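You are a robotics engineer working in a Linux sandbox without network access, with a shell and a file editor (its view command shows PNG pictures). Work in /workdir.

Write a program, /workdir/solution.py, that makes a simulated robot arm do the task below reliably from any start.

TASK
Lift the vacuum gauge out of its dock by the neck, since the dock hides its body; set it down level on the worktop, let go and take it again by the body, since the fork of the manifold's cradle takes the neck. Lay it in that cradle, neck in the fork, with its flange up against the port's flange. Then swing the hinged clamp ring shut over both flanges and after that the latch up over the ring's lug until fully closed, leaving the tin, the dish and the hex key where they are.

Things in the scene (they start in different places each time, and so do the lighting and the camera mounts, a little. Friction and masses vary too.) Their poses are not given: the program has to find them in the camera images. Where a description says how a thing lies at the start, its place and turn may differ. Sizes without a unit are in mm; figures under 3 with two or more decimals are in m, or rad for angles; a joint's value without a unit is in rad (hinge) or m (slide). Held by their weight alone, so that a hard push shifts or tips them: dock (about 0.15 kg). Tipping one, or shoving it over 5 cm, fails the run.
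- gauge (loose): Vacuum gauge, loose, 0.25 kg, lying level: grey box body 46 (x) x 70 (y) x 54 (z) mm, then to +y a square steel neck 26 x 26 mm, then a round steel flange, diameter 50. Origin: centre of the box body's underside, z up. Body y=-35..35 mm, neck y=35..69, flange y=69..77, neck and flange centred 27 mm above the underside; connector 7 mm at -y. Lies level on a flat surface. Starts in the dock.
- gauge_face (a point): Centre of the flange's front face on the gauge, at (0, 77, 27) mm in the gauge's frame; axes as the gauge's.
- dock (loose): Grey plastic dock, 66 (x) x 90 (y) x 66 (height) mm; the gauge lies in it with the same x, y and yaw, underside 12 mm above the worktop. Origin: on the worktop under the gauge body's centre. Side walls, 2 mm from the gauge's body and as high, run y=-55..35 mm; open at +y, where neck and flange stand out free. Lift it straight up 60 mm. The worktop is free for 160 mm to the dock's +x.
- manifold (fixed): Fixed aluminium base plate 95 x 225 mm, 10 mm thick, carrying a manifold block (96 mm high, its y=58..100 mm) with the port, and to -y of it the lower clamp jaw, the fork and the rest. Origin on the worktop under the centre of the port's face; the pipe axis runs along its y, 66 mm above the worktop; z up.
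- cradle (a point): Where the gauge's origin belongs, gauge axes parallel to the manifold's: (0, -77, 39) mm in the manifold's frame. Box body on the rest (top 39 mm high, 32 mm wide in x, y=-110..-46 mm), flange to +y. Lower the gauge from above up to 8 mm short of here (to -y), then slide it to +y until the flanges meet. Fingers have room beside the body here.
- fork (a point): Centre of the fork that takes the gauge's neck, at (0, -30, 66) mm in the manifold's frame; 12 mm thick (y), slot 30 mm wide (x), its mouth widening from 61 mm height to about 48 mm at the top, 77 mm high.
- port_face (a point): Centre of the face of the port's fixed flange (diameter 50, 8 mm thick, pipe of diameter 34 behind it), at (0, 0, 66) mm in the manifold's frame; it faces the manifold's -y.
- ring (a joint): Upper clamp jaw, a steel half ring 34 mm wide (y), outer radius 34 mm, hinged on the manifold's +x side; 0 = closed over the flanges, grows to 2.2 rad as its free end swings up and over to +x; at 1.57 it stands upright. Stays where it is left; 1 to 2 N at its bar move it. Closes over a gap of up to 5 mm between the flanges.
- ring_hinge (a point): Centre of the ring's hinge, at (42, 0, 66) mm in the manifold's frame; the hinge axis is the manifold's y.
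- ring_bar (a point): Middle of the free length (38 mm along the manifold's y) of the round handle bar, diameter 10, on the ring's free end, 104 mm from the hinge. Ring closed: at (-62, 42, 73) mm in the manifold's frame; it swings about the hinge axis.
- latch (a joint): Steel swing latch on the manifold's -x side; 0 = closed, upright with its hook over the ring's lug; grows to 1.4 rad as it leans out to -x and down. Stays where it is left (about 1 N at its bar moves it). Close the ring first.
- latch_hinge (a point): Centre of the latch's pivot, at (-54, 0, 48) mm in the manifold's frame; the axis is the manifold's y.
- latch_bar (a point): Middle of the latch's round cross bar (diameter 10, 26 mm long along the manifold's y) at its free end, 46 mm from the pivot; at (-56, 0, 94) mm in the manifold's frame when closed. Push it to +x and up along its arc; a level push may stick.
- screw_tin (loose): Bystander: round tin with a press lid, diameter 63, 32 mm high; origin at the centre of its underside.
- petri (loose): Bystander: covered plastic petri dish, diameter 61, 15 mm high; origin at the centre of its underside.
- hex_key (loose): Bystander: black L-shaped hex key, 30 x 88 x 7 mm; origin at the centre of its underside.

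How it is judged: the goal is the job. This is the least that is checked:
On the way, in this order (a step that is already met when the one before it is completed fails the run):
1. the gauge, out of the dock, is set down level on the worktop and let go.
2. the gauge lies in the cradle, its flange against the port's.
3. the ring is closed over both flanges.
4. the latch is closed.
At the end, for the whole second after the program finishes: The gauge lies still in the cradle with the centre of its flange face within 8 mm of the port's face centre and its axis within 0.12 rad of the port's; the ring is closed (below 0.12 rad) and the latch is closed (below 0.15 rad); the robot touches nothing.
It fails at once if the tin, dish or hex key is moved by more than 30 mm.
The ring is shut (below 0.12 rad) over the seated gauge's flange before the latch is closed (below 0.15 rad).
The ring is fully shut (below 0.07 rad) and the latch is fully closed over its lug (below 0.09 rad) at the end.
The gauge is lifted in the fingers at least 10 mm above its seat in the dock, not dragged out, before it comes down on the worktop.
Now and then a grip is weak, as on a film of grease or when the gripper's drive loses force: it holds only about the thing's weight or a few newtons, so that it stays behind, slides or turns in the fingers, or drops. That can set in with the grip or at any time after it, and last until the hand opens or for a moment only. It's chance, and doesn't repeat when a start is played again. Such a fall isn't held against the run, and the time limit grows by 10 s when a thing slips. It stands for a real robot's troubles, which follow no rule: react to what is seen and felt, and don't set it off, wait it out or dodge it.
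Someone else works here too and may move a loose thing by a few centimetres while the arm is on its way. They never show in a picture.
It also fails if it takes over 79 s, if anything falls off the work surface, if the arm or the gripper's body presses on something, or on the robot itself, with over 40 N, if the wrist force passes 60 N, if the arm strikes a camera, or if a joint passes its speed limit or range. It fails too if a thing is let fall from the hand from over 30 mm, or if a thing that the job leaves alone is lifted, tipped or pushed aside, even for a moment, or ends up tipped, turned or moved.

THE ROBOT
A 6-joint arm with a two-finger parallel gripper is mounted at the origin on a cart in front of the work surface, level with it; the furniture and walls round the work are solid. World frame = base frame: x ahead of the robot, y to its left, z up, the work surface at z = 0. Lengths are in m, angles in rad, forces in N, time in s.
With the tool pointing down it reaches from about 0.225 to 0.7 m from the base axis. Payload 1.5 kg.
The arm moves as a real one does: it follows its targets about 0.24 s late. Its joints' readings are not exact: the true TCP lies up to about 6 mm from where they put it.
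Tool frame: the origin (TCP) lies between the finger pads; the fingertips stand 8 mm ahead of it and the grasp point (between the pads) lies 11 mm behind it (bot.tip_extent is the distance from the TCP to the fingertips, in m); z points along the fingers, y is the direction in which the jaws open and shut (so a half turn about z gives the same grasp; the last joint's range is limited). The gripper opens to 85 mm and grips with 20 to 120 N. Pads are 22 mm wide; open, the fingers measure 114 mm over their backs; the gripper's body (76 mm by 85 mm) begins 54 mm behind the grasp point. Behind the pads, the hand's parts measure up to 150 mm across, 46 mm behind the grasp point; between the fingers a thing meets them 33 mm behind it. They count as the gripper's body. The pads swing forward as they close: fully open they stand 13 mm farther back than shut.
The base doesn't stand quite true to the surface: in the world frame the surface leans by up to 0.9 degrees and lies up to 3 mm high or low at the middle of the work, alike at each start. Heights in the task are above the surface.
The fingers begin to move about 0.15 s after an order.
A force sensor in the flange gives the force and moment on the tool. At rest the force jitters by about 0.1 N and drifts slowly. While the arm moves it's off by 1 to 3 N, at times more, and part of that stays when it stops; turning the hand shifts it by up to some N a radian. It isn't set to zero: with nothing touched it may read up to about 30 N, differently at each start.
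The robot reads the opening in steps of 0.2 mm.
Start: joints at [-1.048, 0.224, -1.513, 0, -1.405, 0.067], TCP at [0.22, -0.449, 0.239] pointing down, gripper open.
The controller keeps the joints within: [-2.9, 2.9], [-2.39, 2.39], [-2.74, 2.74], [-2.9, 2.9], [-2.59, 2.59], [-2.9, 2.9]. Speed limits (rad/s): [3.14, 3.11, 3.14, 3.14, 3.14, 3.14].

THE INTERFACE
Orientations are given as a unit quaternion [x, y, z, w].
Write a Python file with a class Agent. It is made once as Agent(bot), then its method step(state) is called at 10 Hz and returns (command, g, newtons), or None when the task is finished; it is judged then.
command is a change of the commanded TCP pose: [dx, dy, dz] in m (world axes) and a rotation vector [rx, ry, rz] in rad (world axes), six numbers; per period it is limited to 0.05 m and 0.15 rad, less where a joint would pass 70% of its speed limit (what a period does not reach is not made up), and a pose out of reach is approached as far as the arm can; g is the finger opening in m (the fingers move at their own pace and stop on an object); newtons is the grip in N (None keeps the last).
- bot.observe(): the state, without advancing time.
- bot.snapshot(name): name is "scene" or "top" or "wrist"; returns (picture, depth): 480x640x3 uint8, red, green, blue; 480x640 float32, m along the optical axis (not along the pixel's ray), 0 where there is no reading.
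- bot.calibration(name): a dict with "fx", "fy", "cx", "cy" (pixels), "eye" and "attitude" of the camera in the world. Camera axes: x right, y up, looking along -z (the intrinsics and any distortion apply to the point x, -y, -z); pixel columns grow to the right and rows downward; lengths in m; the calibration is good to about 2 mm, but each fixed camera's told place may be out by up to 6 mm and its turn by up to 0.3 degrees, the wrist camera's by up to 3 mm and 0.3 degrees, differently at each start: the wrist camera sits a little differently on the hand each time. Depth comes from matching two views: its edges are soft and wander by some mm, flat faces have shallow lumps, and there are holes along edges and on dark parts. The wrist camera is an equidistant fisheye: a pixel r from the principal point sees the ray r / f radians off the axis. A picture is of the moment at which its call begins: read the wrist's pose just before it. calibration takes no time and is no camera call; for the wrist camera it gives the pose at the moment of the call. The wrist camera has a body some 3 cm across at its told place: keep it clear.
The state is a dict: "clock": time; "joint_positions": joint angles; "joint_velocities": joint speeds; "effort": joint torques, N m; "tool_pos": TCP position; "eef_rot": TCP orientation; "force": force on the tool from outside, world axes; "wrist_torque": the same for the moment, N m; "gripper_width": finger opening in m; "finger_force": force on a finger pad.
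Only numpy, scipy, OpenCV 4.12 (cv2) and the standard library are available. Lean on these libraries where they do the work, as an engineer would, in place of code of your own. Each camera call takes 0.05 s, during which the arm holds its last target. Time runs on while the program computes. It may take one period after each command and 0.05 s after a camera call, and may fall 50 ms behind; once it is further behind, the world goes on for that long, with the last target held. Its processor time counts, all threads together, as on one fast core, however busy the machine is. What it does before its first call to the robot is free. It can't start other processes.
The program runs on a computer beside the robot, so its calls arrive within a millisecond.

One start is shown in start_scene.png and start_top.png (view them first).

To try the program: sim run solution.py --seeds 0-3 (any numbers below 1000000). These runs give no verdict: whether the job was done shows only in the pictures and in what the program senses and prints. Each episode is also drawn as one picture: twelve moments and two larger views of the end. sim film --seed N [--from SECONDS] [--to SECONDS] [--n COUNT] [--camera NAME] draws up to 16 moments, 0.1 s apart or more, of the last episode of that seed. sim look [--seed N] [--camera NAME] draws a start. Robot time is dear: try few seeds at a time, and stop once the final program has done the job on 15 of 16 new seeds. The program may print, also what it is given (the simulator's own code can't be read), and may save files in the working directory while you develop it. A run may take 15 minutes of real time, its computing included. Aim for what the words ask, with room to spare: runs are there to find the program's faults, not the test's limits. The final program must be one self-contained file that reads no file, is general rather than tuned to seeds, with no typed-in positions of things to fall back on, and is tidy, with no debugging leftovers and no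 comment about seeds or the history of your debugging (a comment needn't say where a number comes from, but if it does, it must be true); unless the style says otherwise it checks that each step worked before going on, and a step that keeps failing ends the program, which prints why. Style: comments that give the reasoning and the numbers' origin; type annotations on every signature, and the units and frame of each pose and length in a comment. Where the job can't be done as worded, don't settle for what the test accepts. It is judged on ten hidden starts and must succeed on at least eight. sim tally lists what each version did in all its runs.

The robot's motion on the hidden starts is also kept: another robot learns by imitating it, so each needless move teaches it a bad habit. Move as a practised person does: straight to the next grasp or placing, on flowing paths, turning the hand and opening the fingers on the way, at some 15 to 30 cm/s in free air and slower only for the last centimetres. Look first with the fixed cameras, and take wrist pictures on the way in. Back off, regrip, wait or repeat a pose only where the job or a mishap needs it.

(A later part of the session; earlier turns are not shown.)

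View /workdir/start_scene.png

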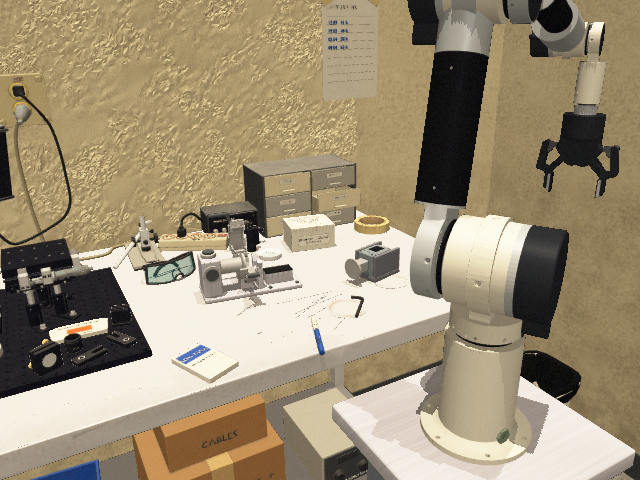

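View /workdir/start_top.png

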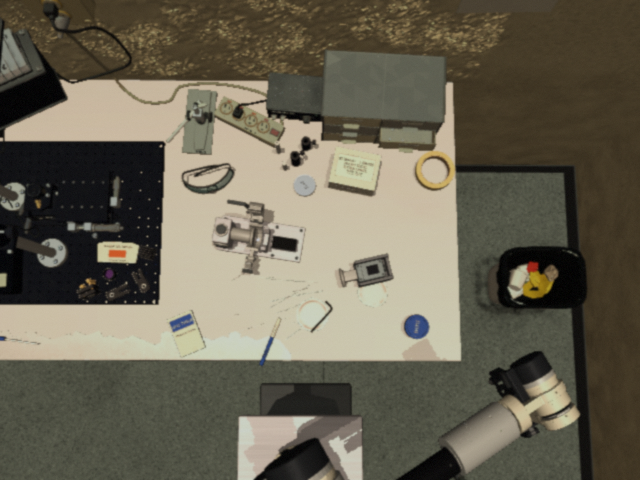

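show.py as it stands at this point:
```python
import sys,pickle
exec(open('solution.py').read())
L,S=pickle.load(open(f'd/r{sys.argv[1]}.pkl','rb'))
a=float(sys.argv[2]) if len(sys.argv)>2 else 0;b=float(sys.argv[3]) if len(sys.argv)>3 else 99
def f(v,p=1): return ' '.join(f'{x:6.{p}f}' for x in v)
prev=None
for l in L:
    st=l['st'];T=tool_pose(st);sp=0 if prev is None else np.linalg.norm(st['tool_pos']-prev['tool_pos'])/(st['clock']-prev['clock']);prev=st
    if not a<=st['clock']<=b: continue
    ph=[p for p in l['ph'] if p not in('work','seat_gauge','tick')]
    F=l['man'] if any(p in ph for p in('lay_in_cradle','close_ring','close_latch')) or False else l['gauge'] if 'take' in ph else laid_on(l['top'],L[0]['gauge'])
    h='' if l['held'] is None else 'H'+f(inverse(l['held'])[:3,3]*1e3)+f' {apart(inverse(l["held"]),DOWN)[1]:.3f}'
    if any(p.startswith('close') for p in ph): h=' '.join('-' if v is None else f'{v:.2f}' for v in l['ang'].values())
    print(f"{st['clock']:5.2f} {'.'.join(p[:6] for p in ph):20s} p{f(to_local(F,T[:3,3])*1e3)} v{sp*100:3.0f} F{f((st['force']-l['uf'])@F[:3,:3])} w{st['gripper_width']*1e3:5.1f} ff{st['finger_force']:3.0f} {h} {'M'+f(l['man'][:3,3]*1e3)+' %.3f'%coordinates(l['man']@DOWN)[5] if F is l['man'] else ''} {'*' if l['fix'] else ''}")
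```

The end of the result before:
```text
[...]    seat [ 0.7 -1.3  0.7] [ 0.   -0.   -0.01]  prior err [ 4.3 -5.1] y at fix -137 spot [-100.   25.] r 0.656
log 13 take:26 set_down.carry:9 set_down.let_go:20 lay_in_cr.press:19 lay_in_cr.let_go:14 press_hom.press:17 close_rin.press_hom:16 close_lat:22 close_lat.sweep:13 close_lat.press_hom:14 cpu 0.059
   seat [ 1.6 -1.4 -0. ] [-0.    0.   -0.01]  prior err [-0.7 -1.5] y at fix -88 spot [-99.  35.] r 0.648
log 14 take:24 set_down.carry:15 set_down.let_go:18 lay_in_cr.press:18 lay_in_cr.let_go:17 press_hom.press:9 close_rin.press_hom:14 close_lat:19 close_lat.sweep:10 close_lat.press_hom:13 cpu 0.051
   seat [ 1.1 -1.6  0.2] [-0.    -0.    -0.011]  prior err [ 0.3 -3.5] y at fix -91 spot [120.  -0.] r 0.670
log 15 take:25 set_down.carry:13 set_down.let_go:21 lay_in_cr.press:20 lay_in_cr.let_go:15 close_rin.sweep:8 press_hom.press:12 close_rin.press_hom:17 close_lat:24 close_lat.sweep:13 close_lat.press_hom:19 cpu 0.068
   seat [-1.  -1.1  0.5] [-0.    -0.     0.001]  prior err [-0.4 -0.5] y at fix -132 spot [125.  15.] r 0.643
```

```bash
cd /workdir; python3 show.py 14 3.2 22; sim tally | tail -4; ls pics | tail -8
```

```text
 3.25 take                 p   0.7   52.2   27.6 v  0 F   0.4    2.6   15.1 w 24.5 ff 71   
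 3.35 set_do.carry.rise.glide p   5.4   55.3   39.9 v  0 F   0.5    2.3   14.3 w 24.5 ff 71 H  -0.1   52.2   27.4 0.009  
 3.50 set_do.carry.rise.glide p   5.4   55.3   39.9 v  0 F   0.3    1.0   13.6 w 24.5 ff 71 H  -0.1   52.2   27.4 0.009  
 3.60 set_do.carry.rise.glide p   5.4   55.3   39.9 v  0 F   0.3    0.5   12.5 w 24.5 ff 71 H  -0.1   52.2   27.5 0.008  
 3.75 set_do.carry.rise.glide p   3.7   55.7   44.4 v  3 F  -0.2   -1.2   -4.7 w 24.5 ff 69 H  -0.1   52.2   27.5 0.008  
 3.85 set_do.carry.glide   p   2.8   55.8   57.6 v 13 F  -0.5   -0.1   -3.9 w 24.5 ff 69 H  -0.1   52.4   28.0 0.007  
 4.00 set_do.carry.glide   p   5.3   54.9   85.5 v 19 F   0.1   -0.2   -0.7 w 24.5 ff 69 H  -0.1   52.4   28.0 0.007  
 4.10 set_do.carry.glide   p   5.9   55.0   99.3 v 14 F  -0.3   -0.4   -0.7 w 24.5 ff 69 H  -0.1   52.3   27.9 0.006  
 4.25 set_do.carry.glide   p  15.1   54.8  115.8 v 13 F   0.0    0.2   -0.1 w 24.5 ff 69 H  -0.1   52.3   27.9 0.006  
 4.35 set_do.glide         p  29.4   54.5  122.7 v 16 F  -0.3    0.5    0.0 w 24.5 ff 69 H   0.3   52.3   27.8 0.007  
 4.50 set_do.glide         p  60.0   54.0  125.0 v 20 F   0.4   -0.7   -0.3 w 24.5 ff 69 H   0.3   52.3   27.8 0.007  
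 4.60 set_do.glide         p  80.3   54.0  124.8 v 20 F  -0.1   -0.3    0.2 w 24.5 ff 69 H   0.1   52.3   27.8 0.007  
 4.75 set_do.glide         p 107.6   53.8  117.9 v 19 F   0.7   -0.1    0.3 w 24.5 ff 69 H   0.1   52.3   27.8 0.007  
 4.85 set_do.glide         p 115.0   54.4  107.4 v 13 F  -0.0    0.5   -0.0 w 24.5 ff 69 H   0.0   52.3   27.9 0.007  
 5.00 set_do.glide         p 121.8   54.1   83.2 v 17 F  -0.0    0.1   -0.5 w 24.5 ff 69 H   0.0   52.3   27.9 0.007  
 5.10 set_do.glide         p 126.6   53.5   68.7 v 15 F   0.6   -0.5   -0.3 w 24.5 ff 69 H   0.3   52.2   27.8 0.011  
 5.25 set_do.press         p 127.0   53.3   47.2 v 14 F  -0.6    0.1   -0.6 w 24.5 ff 69 H   0.3   52.2   27.8 0.011  
 5.35 set_do.press         p 126.1   53.5   38.6 v  9 F  -0.2    0.3   -0.1 w 24.5 ff 69 H   0.3   52.2   27.8 0.011  
 5.45 set_do.press         p 126.3   53.5   34.2 v  4 F   0.2    0.2    0.7 w 24.5 ff 69 H   0.3   52.2   27.8 0.011  
 5.55 set_do.press         p 126.3   53.3   31.4 v  3 F  -0.1   -0.2    1.3 w 24.5 ff 69 H   0.3   52.2   27.8 0.011  
 5.65 set_do.press         p 126.2   53.3   29.1 v  2 F   0.1    0.2    0.7 w 24.5 ff 69 H   0.3   52.2   27.8 0.011  
 5.75 set_do.let_go        p 126.2   53.4   27.8 v  1 F  -1.5    2.0   14.7 w 24.5 ff 71   
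 5.85 set_do.let_go        p 126.6   53.4   27.7 v  0 F  -2.5    1.5   17.5 w 24.5 ff 71   
 5.95 set_do.let_go        p 126.7   53.4   27.4 v  0 F   0.3    0.7    2.6 w 30.4 ff  0   
 6.05 take.glide           p  -0.2   52.7   27.3 v  0 F   0.0    0.0    0.0 w 45.1 ff  0   
 6.20 take.glide           p  -0.1   52.7   27.3 v  0 F   0.2    0.0    0.1 w 65.6 ff  0   
 6.30 take.glide           p  -0.9   52.6   27.3 v  1 F   0.1    0.4   -0.1 w 65.9 ff  0   
 6.45 take.glide           p  -1.7   43.3   28.3 v  6 F  -0.2   -0.1   -0.1 w 65.9 ff  0   
 6.55 take.glide           p  -0.3   31.5   28.3 v 12 F  -0.0   -0.4    0.2 w 65.9 ff  0   
 6.70 take.arrive          p   0.1   13.4   26.8 v 12 F   0.2   -0.1   -0.4 w 65.9 ff  0   
 6.80 take                 p  -0.0    7.8   26.2 v  6 F   0.1    0.1    0.2 w 65.9 ff  0   
 6.95 take                 p   0.2    4.6   26.4 v  2 F  -0.1    0.2    0.3 w 65.9 ff  0   
 7.05 take                 p   0.3    4.0   26.5 v  1 F  -0.3    0.4   -0.1 w 60.2 ff  0   
 7.15 take                 p   0.4    3.7   26.6 v  0 F   1.2    3.3   24.0 w 45.6 ff 26   
 7.25 lay_in.lower_.carry.rise.glide p  40.4 -420.1   27.1 v  0 F  -0.0    0.1   -1.6 w 45.1 ff 75 H  -0.1    3.8   26.8 0.002 M 560.6  185.3    4.4 -0.093 
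 7.40 lay_in.lower_.carry.rise.glide p  40.4 -420.1   27.1 v  0 F   0.0    0.4    2.3 w 45.1 ff 76 H  -0.1    3.8   26.8 0.002 M 560.6  185.3    4.4 -0.093 
 7.50 lay_in.lower_.carry.rise.glide p  40.0 -420.4   27.1 v  0 F   0.1   -0.3   -1.6 w 45.1 ff 75 H  -0.1    3.7   26.8 0.003 M 560.6  185.3    4.4 -0.093 
 7.65 lay_in.lower_.carry.glide p  39.5 -420.5   33.5 v  4 F  -0.1    0.0   -2.4 w 45.1 ff 75 H  -0.1    3.7   26.8 0.003 M 560.6  185.3    4.4 -0.093 
 7.75 lay_in.lower_.carry.glide p  41.1 -421.0   45.8 v 13 F   0.1   -0.2   -0.7 w 45.1 ff 75 H  -0.0    3.7   26.8 0.004 M 560.6  185.4    4.7 -0.093 
 7.90 lay_in.lower_.carry.glide p  42.6 -421.4   63.7 v 12 F  -0.0   -0.2    0.3 w 45.1 ff 75 H  -0.0    3.7   26.8 0.004 M 560.6  185.4    4.7 -0.093 
 8.00 lay_in.lower_.carry.glide p  41.3 -421.1   68.7 v  5 F  -0.0   -0.0   -0.5 w 45.1 ff 75 H   0.1    3.7   26.8 0.006 M 560.6  185.4    4.8 -0.093 
 8.15 lay_in.lower_.carry.glide p  41.6 -418.2   73.7 v  4 F  -0.2   -0.3    0.1 w 45.1 ff 75 H   0.1    3.7   26.8 0.006 M 560.6  185.4    4.8 -0.093 
 8.25 lay_in.lower_.carry.glide p  40.9 -410.8   75.5 v  8 F   0.5    0.1   -0.8 w 45.1 ff 75 H   0.1    3.7   26.8 0.007 M 560.6  185.4    4.9 -0.093 
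 8.40 lay_in.lower_.carry.glide p  36.0 -392.9   77.0 v 12 F  -0.5    0.2    0.1 w 45.1 ff 75 H   0.1    3.7   26.8 0.007 M 560.6  185.4    4.9 -0.093 
 8.50 lay_in.lower_.carry.glide p  35.0 -378.0   79.1 v 15 F  -0.0   -0.1    0.1 w 45.1 ff 75 H  -0.0    3.7   26.8 0.004 M 560.6  185.4    5.0 -0.093 
 8.65 lay_in.lower_.carry.glide p  32.0 -349.4   83.5 v 19 F   0.2   -0.1    0.5 w 45.1 ff 75 H  -0.0    3.7   26.8 0.004 M 560.6  185.4    5.0 -0.093 
 8.75 lay_in.lower_.carry.glide p  29.7 -327.5   86.8 v 22 F  -0.2   -0.2    0.2 w 45.1 ff 75 H   0.0    3.7   26.8 0.004 M 560.6  185.4    5.1 -0.093 
 8.90 lay_in.lower_.carry.glide p  25.7 -289.7   92.6 v 26 F  -0.2   -0.0   -0.2 w 45.1 ff 75 H   0.0    3.7   26.8 0.004 M 560.6  185.4    5.1 -0.093 
 9.00 lay_in.lower_.carry.glide p  23.6 -264.1   96.6 v 26 F   0.4    0.4    0.4 w 45.1 ff 75 H   0.1    3.7   26.8 0.008 M 560.6  185.4    5.4 -0.093 
 9.15 lay_in.lower_.carry.glide p  20.1 -223.1  102.7 v 28 F  -0.4    0.3    0.1 w 45.1 ff 75 H   0.1    3.7   26.8 0.008 M 560.6  185.4    5.4 -0.093 
 9.25 lay_in.lower_.carry.glide p  16.9 -197.8  106.8 v 26 F  -0.0   -0.6   -0.4 w 45.1 ff 75 H   0.2    3.7   26.8 0.012 M 560.6  185.4    5.4 -0.093 
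 9.40 lay_in.lower_.carry.glide p  11.4 -161.5  111.6 v 25 F   0.7    0.4   -0.3 w 45.1 ff 75 H   0.2    3.7   26.8 0.012 M 560.6  185.4    5.4 -0.093 
 9.50 lay_in.lower_.carry.glide p   6.3 -141.3  112.9 v 21 F  -0.4   -0.1   -0.4 w 45.1 ff 75 H   0.1    3.7   26.8 0.006 M 560.6  185.4    5.3 -0.093 
 9.65 lay_in.lower_        p   2.3 -114.8  116.7 v 18 F   0.1    0.6   -0.1 w 45.1 ff 75 H   0.1    3.7   26.8 0.006 M 560.6  185.4    5.3 -0.093 
 9.75 lay_in.lower_        p   1.8 -102.3  121.0 v 13 F  -0.1   -0.5    0.2 w 45.1 ff 75 H   0.2    3.7   26.8 0.009 M 560.6  185.4    5.1 -0.093 
 9.90 lay_in.lower_.glide  p   1.4  -91.2  125.8 v 10 F  -0.1    0.6    0.4 w 45.1 ff 75 H   0.3    3.7   26.8 0.013 M 561.2  188.1    5.1 -0.094 *
10.05 lay_in.lower_.glide  p   0.4  -84.8  125.4 v  4 F   0.1   -0.0    0.2 w 45.1 ff 75 H   0.3    3.7   26.8 0.013 M 561.2  188.1    5.1 -0.094 *
10.15 lay_in.lower_.glide  p  -0.5  -79.4  124.5 v  2 F   0.2   -0.2    0.2 w 45.1 ff 75 H   0.2    3.6   26.8 0.011 M 561.2  184.9    5.1 -0.092 *
10.30 lay_in.lower_.glide  p  -0.6  -77.2  121.8 v  2 F  -0.1   -0.3   -0.0 w 45.1 ff 75 H   0.2    3.6   26.8 0.011 M 561.2  184.9    5.1 -0.092 *
10.40 lay_in.lower_.glide  p   2.8  -80.0  118.1 v  5 F  -0.2    0.0    0.2 w 45.1 ff 75 H   0.3    3.7   26.8 0.016 M 560.5  189.1    4.9 -0.085 *
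10.55 lay_in.lower_.glide  p   1.4  -80.5  103.7 v 10 F   0.1    0.3   -0.3 w 45.1 ff 75 H   0.3    3.7   26.8 0.016 M 560.5  189.1    4.9 -0.085 *
10.65 lay_in.lower_.glide  p   1.1  -80.5   93.8 v 10 F   0.0   -0.6   -0.1 w 45.1 ff 75 H   0.3    3.6   26.8 0.013 M 560.5  189.0    4.9 -0.084 *
10.80 lay_in.lower_.glide  p   0.6  -80.6   80.1 v  9 F  -0.1    0.1   -0.6 w 45.1 ff 75 H   0.3    3.6   26.8 0.013 M 560.5  189.0    4.9 -0.084 *
10.90 lay_in.lower_.press  p   0.7  -79.6   74.7 v  5 F  -0.0   -0.1    0.3 w 45.1 ff 75 H   0.3    3.6   26.8 0.014 M 560.3  188.8    4.8 -0.083 *
11.05 lay_in.lower_.press  p   0.7  -78.9   70.5 v  3 F  -0.5    0.3    0.3 w 45.1 ff 75 H   0.3    3.6   26.8 0.014 M 560.3  188.8    4.8 -0.083 *
11.15 lay_in.lower_.press  p   0.8  -78.6   68.9 v  2 F   0.4    0.5   -0.0 w 45.1 ff 75 H   0.3    3.6   26.8 0.014 M 560.3  188.8    4.8 -0.083 *
11.25 lay_in.lower_.press  p   0.7  -78.5   67.2 v  2 F   0.1    0.4    0.1 w 45.1 ff 75 H   0.3    3.6   26.8 0.014 M 560.3  188.8    4.8 -0.083 *
11.35 lay_in.press         p   0.7  -78.6   66.1 v  1 F  -1.8    0.2   14.1 w 45.1 ff 77 H   0.3    3.6   26.8 0.014 M 560.3  188.8    4.8 -0.083 *
11.45 lay_in.press         p   1.0  -78.5   66.1 v  0 F  -2.4   -0.8   17.9 w 45.1 ff 77 H   0.3    3.6   26.8 0.014 M 560.3  188.8    4.8 -0.083 *
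11.55 lay_in.press         p   1.1  -78.4   66.1 v  0 F  -1.0   -1.3   17.0 w 45.1 ff 77 H   0.3    3.6   26.8 0.014 M 560.3  188.8    4.8 -0.083 *
11.65 lay_in.press         p   1.1  -78.1   66.2 v  0 F   0.7   -2.4   14.9 w 45.1 ff 77 H   0.3    3.6   26.8 0.014 M 560.3  188.8    4.8 -0.083 *
11.75 lay_in.press         p   0.8  -77.1   66.2 v  1 F   0.9   -1.9   14.6 w 45.1 ff 77 H   0.3    3.6   26.8 0.014 M 560.3  188.8    4.8 -0.083 *
11.85 lay_in.press         p   0.4  -76.0   66.2 v  1 F   1.1   -1.7   13.7 w 45.1 ff 77 H   0.3    3.6   26.8 0.014 M 560.3  188.8    4.8 -0.083 *
11.95 lay_in.press         p   0.2  -74.6   66.2 v  1 F   0.5   -1.2    6.9 w 45.1 ff 76 H   0.3    3.6   26.8 0.014 M 560.3  188.8    4.8 -0.083 *
12.05 lay_in.press         p   0.1  -74.2   66.2 v  0 F  -0.1   -6.8    9.4 w 45.1 ff 76 H   0.3    3.6   26.8 0.014 M 560.3  188.8    4.8 -0.083 *
12.15 lay_in.let_go        p   0.1  -74.2   66.2 v  0 F  -0.4  -11.0    9.9 w 45.1 ff 76  M 560.3  188.8    4.8 -0.083 *
12.25 lay_in.let_go        p   0.1  -74.2   66.2 v  0 F  -1.1  -12.9   10.7 w 45.1 ff 76  M 560.3  188.8    4.8 -0.083 *
12.35 close_.rise.glide    p   0.2  -73.8   66.3 v  1 F   0.0    0.0    0.0 w 50.9 ff  0 1.73 1.40 M 560.1  188.9    4.7 -0.083 *
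12.50 close_.rise.glide    p  -0.2  -73.1   66.1 v  1 F  -0.5    0.1   -0.5 w 65.9 ff  0 1.73 1.40 M 560.1  188.9    4.7 -0.083 *
12.60 close_.rise.glide    p  -0.7  -73.2   66.0 v  0 F   0.1   -0.2   -0.6 w 65.9 ff  0 1.73 1.40 M 560.2  189.0    4.7 -0.083 *
12.75 close_.glide         p  -1.6  -74.9   74.3 v  6 F  -0.7    0.0   -0.8 w 65.9 ff  0 1.73 1.40 M 560.2  189.0    4.7 -0.083 *
12.85 close_.glide         p  -0.8  -75.5   89.5 v 15 F  -0.7    0.0   -0.4 w 65.9 ff  0 1.73 1.40 M 560.3  189.1    4.9 -0.083 *
13.00 close_.glide         p   1.6  -74.8  121.5 v 21 F  -0.0   -0.3    0.1 w 53.0 ff  0 1.73 1.40 M 560.3  189.1    4.9 -0.083 *
13.10 close_.glide         p   4.4  -73.3  142.8 v 22 F   0.1   -0.4    0.3 w 37.8 ff  0 1.73 1.40 M 560.5  189.5    5.0 -0.083 *
13.25 close_.glide         p  15.4  -58.3  176.6 v 26 F   0.0   -0.1   -0.2 w 28.0 ff  0 1.73 1.40 M 560.5  189.5    5.0 -0.083 *
13.35 close_.glide         p  24.8  -42.2  189.4 v 23 F   0.0   -0.3    0.4 w 28.0 ff  0 1.73 0.90 M 560.5  189.9    4.9 -0.081 *
13.50 close_.glide         p  42.5  -11.2  196.9 v 24 F   0.0    0.9   -0.1 w 28.0 ff  0 1.73 0.90 M 560.5  189.9    4.9 -0.081 *
13.60 close_.glide         p  51.5    6.1  199.1 v 20 F   0.1    0.8   -0.1 w 28.0 ff  0 1.75 0.91 M 560.9  190.3    4.3 -0.080 *
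13.75 close_.glide         p  62.4   26.2  197.9 v 15 F   0.7    0.1    0.6 w 28.0 ff  0 1.75 0.91 M 560.9  190.3    4.3 -0.080 *
13.85 close_.glide         p  65.0   32.2  192.3 v  9 F   0.4   -0.2    0.3 w 28.0 ff  0 1.75 0.91 M 560.9  190.5    4.0 -0.079 *
14.00 close_.arrive        p  66.3   37.4  177.7 v 10 F  -0.6    0.1   -0.8 w 28.0 ff  0 1.75 0.91 M 560.9  190.5    4.0 -0.079 *
14.10 close_.sweep         p  67.9   39.9  172.5 v  6 F  -0.4   -0.1    0.1 w 28.0 ff  0 1.75 0.90 M 561.0  190.5    3.9 -0.079 *
14.25 close_.sweep         p  68.3   41.5  168.0 v  3 F   0.4   -0.4    0.1 w 28.0 ff  0 1.75 0.90 M 561.0  190.5    3.9 -0.079 *
14.35 close_.sweep         p  66.8   41.6  165.0 v  3 F   0.7   -0.2    0.9 w 22.1 ff  0 1.75 0.91 M 560.9  190.5    3.8 -0.079 *
14.50 close_.sweep         p  61.2   41.4  161.4 v  4 F   1.8   -0.5    0.2 w 13.0 ff  0 1.75 0.91 M 560.9  190.5    3.8 -0.079 *
14.60 close_.sweep         p  54.7   41.5  163.3 v  7 F   1.3   -0.2   -0.5 w 13.0 ff  0 1.75 0.90 M 560.9  190.6    3.9 -0.080 *
14.75 close_.sweep         p  40.1   41.7  165.1 v 10 F   1.0   -0.7    0.5 w 13.0 ff  0 1.75 0.90 M 560.9  190.6    3.9 -0.080 *
14.85 close_.sweep         p  28.7   41.8  163.6 v 12 F   0.9   -0.2    0.7 w 13.0 ff  0 1.75 0.89 M 560.5  191.0    4.1 -0.080 *
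15.00 close_.sweep         p   6.8   41.8  158.2 v 15 F   0.3   -0.8    1.2 w 13.0 ff  0 1.75 0.89 M 560.5  191.0    4.1 -0.080 *
15.10 close_.sweep         p  -7.4   41.9  151.3 v 15 F   1.4    0.5    1.0 w 13.0 ff  0 1.75 0.91 M 561.2  191.2    4.2 -0.080 *
15.25 close_.sweep         p -27.6   42.0  136.2 v 17 F   2.9   -0.5    1.7 w  9.0 ff 27 1.75 0.91 M 561.2  191.2    4.2 -0.080 *
15.35 close_.sweep         p -37.6   41.8  124.5 v 16 F  -2.2   -0.0    6.4 w  9.0 ff 27 1.75 0.90 M 560.7  191.5    4.4 -0.080 *
15.50 close_.sweep         p -50.7   41.7  104.1 v 16 F  -1.0    0.2    3.7 w  9.0 ff 28 1.75 0.90 M 560.7  191.5    4.4 -0.080 *
15.60 close_.sweep         p -54.8   41.8   93.5 v 12 F   0.2   -0.8    2.2 w  9.0 ff 28 1.75 0.90 M 560.2  191.5    4.4 -0.080 *
15.75 close_.press_.press  p -58.8   41.7   80.2 v  9 F  -0.3   -0.9    3.0 w  9.0 ff 29 1.75 0.90 M 560.2  191.5    4.4 -0.080 *
15.85 close_.press_.press  p -60.4   41.7   72.6 v  8 F   0.4   -0.6    2.5 w  9.0 ff 29 1.75 0.90 M 560.2  191.5    4.4 -0.080 *
15.95 close_.press_.press  p -61.2   41.6   67.2 v  5 F   0.3   -0.1    2.7 w  9.0 ff 29 1.75 0.90 M 560.2  191.5    4.4 -0.080 *
16.05 close_.press_.press  p -61.5   41.5   64.0 v  3 F   0.9    0.2    3.0 w  9.0 ff 29 1.75 0.90 M 560.2  191.5    4.4 -0.080 *
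16.15 close_.press_.press  p -61.7   41.5   61.8 v  2 F   1.0    0.5    3.1 w  9.0 ff 29 1.75 0.90 M 560.2  191.5    4.4 -0.080 *
16.25 close_.press_        p -61.7   41.6   60.7 v  1 F  -0.7   -0.5   14.3 w  9.0 ff 30 0.00 0.90 M 560.2  191.5    4.4 -0.080 *
16.35 close_.rise.glide    p -61.7   41.7   60.4 v  0 F  -2.7   -1.4   18.8 w  9.0 ff 31 0.00 0.90 M 560.2  191.5    4.4 -0.080 *
16.45 close_.rise.glide    p -61.8   41.6   60.0 v  1 F   0.5   -0.1    0.7 w 14.9 ff  0 0.00 0.90 M 559.8  191.4    4.2 -0.080 *
16.60 close_.glide         p -62.3   41.3   59.7 v  0 F   0.4    0.1   -0.3 w 28.0 ff  0 0.00 0.90 M 559.8  191.4    4.2 -0.080 *
16.70 close_.glide         p -65.4   39.2   62.7 v  5 F  -0.2   -0.4   -1.0 w 28.0 ff  0 0.00 0.90 M 559.8  191.4    4.2 -0.080 *
16.85 close_.glide         p -63.8   40.0   83.0 v 14 F   0.1    0.7    0.8 w 41.3 ff  0 0.00 0.90 M 559.8  191.4    4.2 -0.080 *
16.95 close_.glide         p -63.1   40.1   96.7 v 14 F  -0.3   -0.3    0.4 w 44.0 ff  0 -0.00 0.90 M 560.1  191.6    4.4 -0.080 *
17.10 close_.glide         p -64.2   39.2  110.0 v  9 F  -0.6    0.0    0.1 w 44.0 ff  0 -0.00 0.90 M 560.1  191.6    4.4 -0.080 *
17.20 close_.glide         p -64.6   39.0  115.0 v  5 F  -0.2    0.1   -0.6 w 44.0 ff  0 -0.00 0.90 M 560.3  191.7    4.5 -0.080 *
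17.35 close_.glide         p -66.8   37.5  118.8 v  3 F  -0.6    0.7   -0.3 w 44.0 ff  0 -0.00 0.90 M 560.3  191.7    4.5 -0.080 *
17.45 close_.glide         p -69.8   34.8  119.0 v  4 F  -0.5    0.3   -0.3 w 44.0 ff  0 -0.00 0.90 M 560.4  191.8    4.5 -0.080 *
17.60 close_.glide         p -74.2   29.6  119.3 v  5 F  -0.6    0.1    0.2 w 44.0 ff  0 -0.00 0.90 M 560.4  191.8    4.5 -0.080 *
17.70 close_.glide         p -77.3   25.9  119.3 v  4 F  -0.4    0.5   -0.2 w 44.0 ff  0 -0.00 0.90 M 560.7  191.9    4.6 -0.085 *
17.85 close_.glide         p -80.4   21.4  119.4 v  4 F  -0.9    0.2    0.3 w 44.0 ff  0 -0.00 0.90 M 560.7  191.9    4.6 -0.085 *
17.95 close_.glide         p -82.9   18.0  119.4 v  3 F  -0.8   -0.2   -0.0 w 44.0 ff  0 -0.00 0.90 M 561.2  191.5    4.6 -0.097 *
18.10 close_.glide         p -85.8   13.5  119.5 v  4 F  -0.4   -0.5    0.1 w 44.0 ff  0 -0.00 0.90 M 561.2  191.5    4.6 -0.097 *
18.20 close_.glide         p -87.8   10.9  119.5 v  3 F  -0.7   -0.2    0.3 w 44.0 ff  0 -0.00 0.91 M 561.3  191.3    4.6 -0.097 *
18.35 close_.glide         p -90.4    7.2  119.5 v  3 F  -1.0   -0.3    0.2 w 44.0 ff  0 -0.00 0.91 M 561.3  191.3    4.6 -0.097 *
18.45 close_.glide         p -91.4    5.5  117.9 v  2 F  -0.4   -0.0    0.2 w 44.0 ff  0 -0.00 0.91 M 561.3  191.3    4.7 -0.097 *
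18.60 close_.glide         p -91.8    4.3  112.3 v  4 F  -0.3   -0.0   -0.0 w 44.0 ff  0 -0.00 0.91 M 561.3  191.3    4.7 -0.097 *
18.70 close_.arrive        p -91.3    3.8  103.5 v  9 F   0.0   -0.3    0.3 w 44.0 ff  0 -0.00 0.91 M 561.3  191.3    4.7 -0.097 *
18.85 close_.arrive        p -93.0    0.7   85.9 v 12 F  -0.7   -0.1   -0.4 w 44.0 ff  0 -0.00 0.91 M 561.3  191.3    4.7 -0.097 *
18.95 close_               p -93.2   -0.0   80.7 v  5 F  -0.2    0.2    0.0 w 44.0 ff  0 -0.00 0.91 M 561.3  191.3    4.6 -0.097 *
19.10 close_.sweep         p -93.1   -0.2   78.0 v  2 F   0.1   -0.1   -0.0 w 44.0 ff  0 -0.00 0.91 M 561.3  191.3    4.6 -0.097 *
19.20 close_.sweep         p -93.1   -0.2   77.3 v  1 F   0.2    0.1   -0.1 w 38.1 ff  0 -0.00 0.91 M 561.3  191.3    4.5 -0.097 *
19.35 close_.sweep         p -94.0   -1.7   76.6 v  1 F  -3.6   -5.5    3.8 w 25.0 ff 25 -0.00 0.91 M 561.3  191.3    4.5 -0.097 *
19.45 close_.sweep         p -94.0   -1.8   76.6 v  0 F  -4.3   -4.7    4.1 w 25.0 ff 25 -0.00 0.91 M 561.3  191.3    4.6 -0.097 *
19.60 close_.sweep         p -92.1   -1.8   79.3 v  2 F   2.1   -3.7   -4.6 w 25.0 ff 25 -0.00 0.91 M 561.3  191.3    4.6 -0.097 *
19.70 close_.sweep         p -88.1   -1.8   83.8 v  6 F   2.5   -4.5   -8.2 w 25.0 ff 24 -0.00 0.91 M 561.3  191.3    4.6 -0.097 *
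19.85 close_.sweep         p -81.1   -1.7   89.3 v  6 F  -0.0   -4.9   -7.8 w 25.0 ff 24 -0.00 0.91 M 561.3  191.3    4.6 -0.097 *
19.95 close_.sweep         p -76.1   -1.7   92.2 v  6 F  -1.7   -5.0   -6.1 w 25.0 ff 24 -0.00 0.91 M 561.3  191.3    4.6 -0.097 *
20.10 close_.sweep         p -68.6   -1.6   95.1 v  5 F  -2.9   -5.5   -3.9 w 25.0 ff 24 -0.00 0.91 M 561.3  191.3    4.6 -0.097 *
20.20 close_.press_.press  p -65.0   -2.7   96.0 v  4 F  -3.0   -5.3   -3.4 w 25.0 ff 24 -0.00 0.91 M 561.5  192.5    4.6 -0.097 *
20.35 close_.press_.press  p -61.3   -2.7   96.6 v  2 F  -3.7   -4.9   -3.6 w 25.0 ff 24 -0.00 0.91 M 561.5  192.5    4.6 -0.097 *
20.45 close_.press_.press  p -59.8   -2.7   96.8 v  2 F  -3.6   -4.4   -3.6 w 25.0 ff 24 -0.00 0.91 M 561.5  192.5    4.6 -0.097 *
20.55 close_.press_.press  p -58.2   -2.7   96.9 v  2 F  -3.9   -5.2   -3.2 w 25.0 ff 24 -0.00 0.91 M 561.5  192.5    4.6 -0.097 *
20.65 close_.press_.press  p -57.3   -2.7   96.9 v  1 F  -7.1   -5.2   -0.8 w 25.0 ff 24 -0.00 0.91 M 561.5  192.5    4.6 -0.097 *
20.75 close_.press_        p -57.0   -2.7   96.9 v  0 F -11.4   -5.1    2.3 w 25.0 ff 25 -0.00 0.00 M 561.5  192.5    4.6 -0.097 *
20.85 close_.rise.glide    p -56.8   -2.6   96.8 v  0 F -14.2   -5.7    4.9 w 25.0 ff 25 -0.00 0.00 M 561.5  192.5    4.6 -0.097 *
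20.95 close_.rise.glide    p -54.5   -0.6   97.1 v  1 F   0.2    0.6    0.6 w 30.9 ff  0 -0.00 0.00 M 560.1  191.7    4.5 -0.085 *
21.10 close_.rise.glide    p -53.3    0.0   99.0 v  2 F   0.1   -0.6   -0.5 w 44.0 ff  0 -0.00 0.00 M 560.1  191.7    4.5 -0.085 *
21.20 close_.rise.glide    p -53.2    0.0  104.3 v  5 F  -0.1   -0.0   -0.7 w 44.0 ff  0 -0.00 0.00 M 559.9  191.7    4.6 -0.083 *
21.35 close_.rise.glide    p -57.5   -1.5  119.4 v 10 F  -0.3    0.3    0.1 w 44.0 ff  0 -0.00 0.00 M 559.9  191.7    4.6 -0.083 *
21.45 close_.arrive        p -56.7   -0.3  132.0 v 13 F  -0.0    0.1    0.5 w 44.0 ff  0 -0.00 -0.01 M 559.9  191.8    4.7 -0.082 *
21.60 close_.arrive        p -56.1    0.5  144.7 v  9 F   0.3   -0.6    0.1 w 44.0 ff  0 -0.00 -0.01 M 559.9  191.8    4.7 -0.082 *
21.70                      p  46.1  433.7  147.6 v  3 F  -0.2    0.2   -0.0 w 44.0 ff  0   *
version 12, dev.py: 1 runs, on seeds 1; peak wrist force 29 N, highest fall 0 mm, largest shift of a thing to be left alone 0 mm
version 13, dev.py: 4 runs, on seeds 2-5; peak wrist force 36 N, highest fall 0 mm, largest shift of a thing to be left alone 1 mm
version 14, dev.py: 4 runs, on seeds 3-4,6-7; peak wrist force 24 N, highest fall 0 mm, largest shift of a thing to be left alone 1 mm
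The program as it stands hasn't run.
film_3_0.png
film_4_0.png
look_1.png
look_2.png
look_3.png
look_4.png
part_0_0.png
part_1_1.png
```

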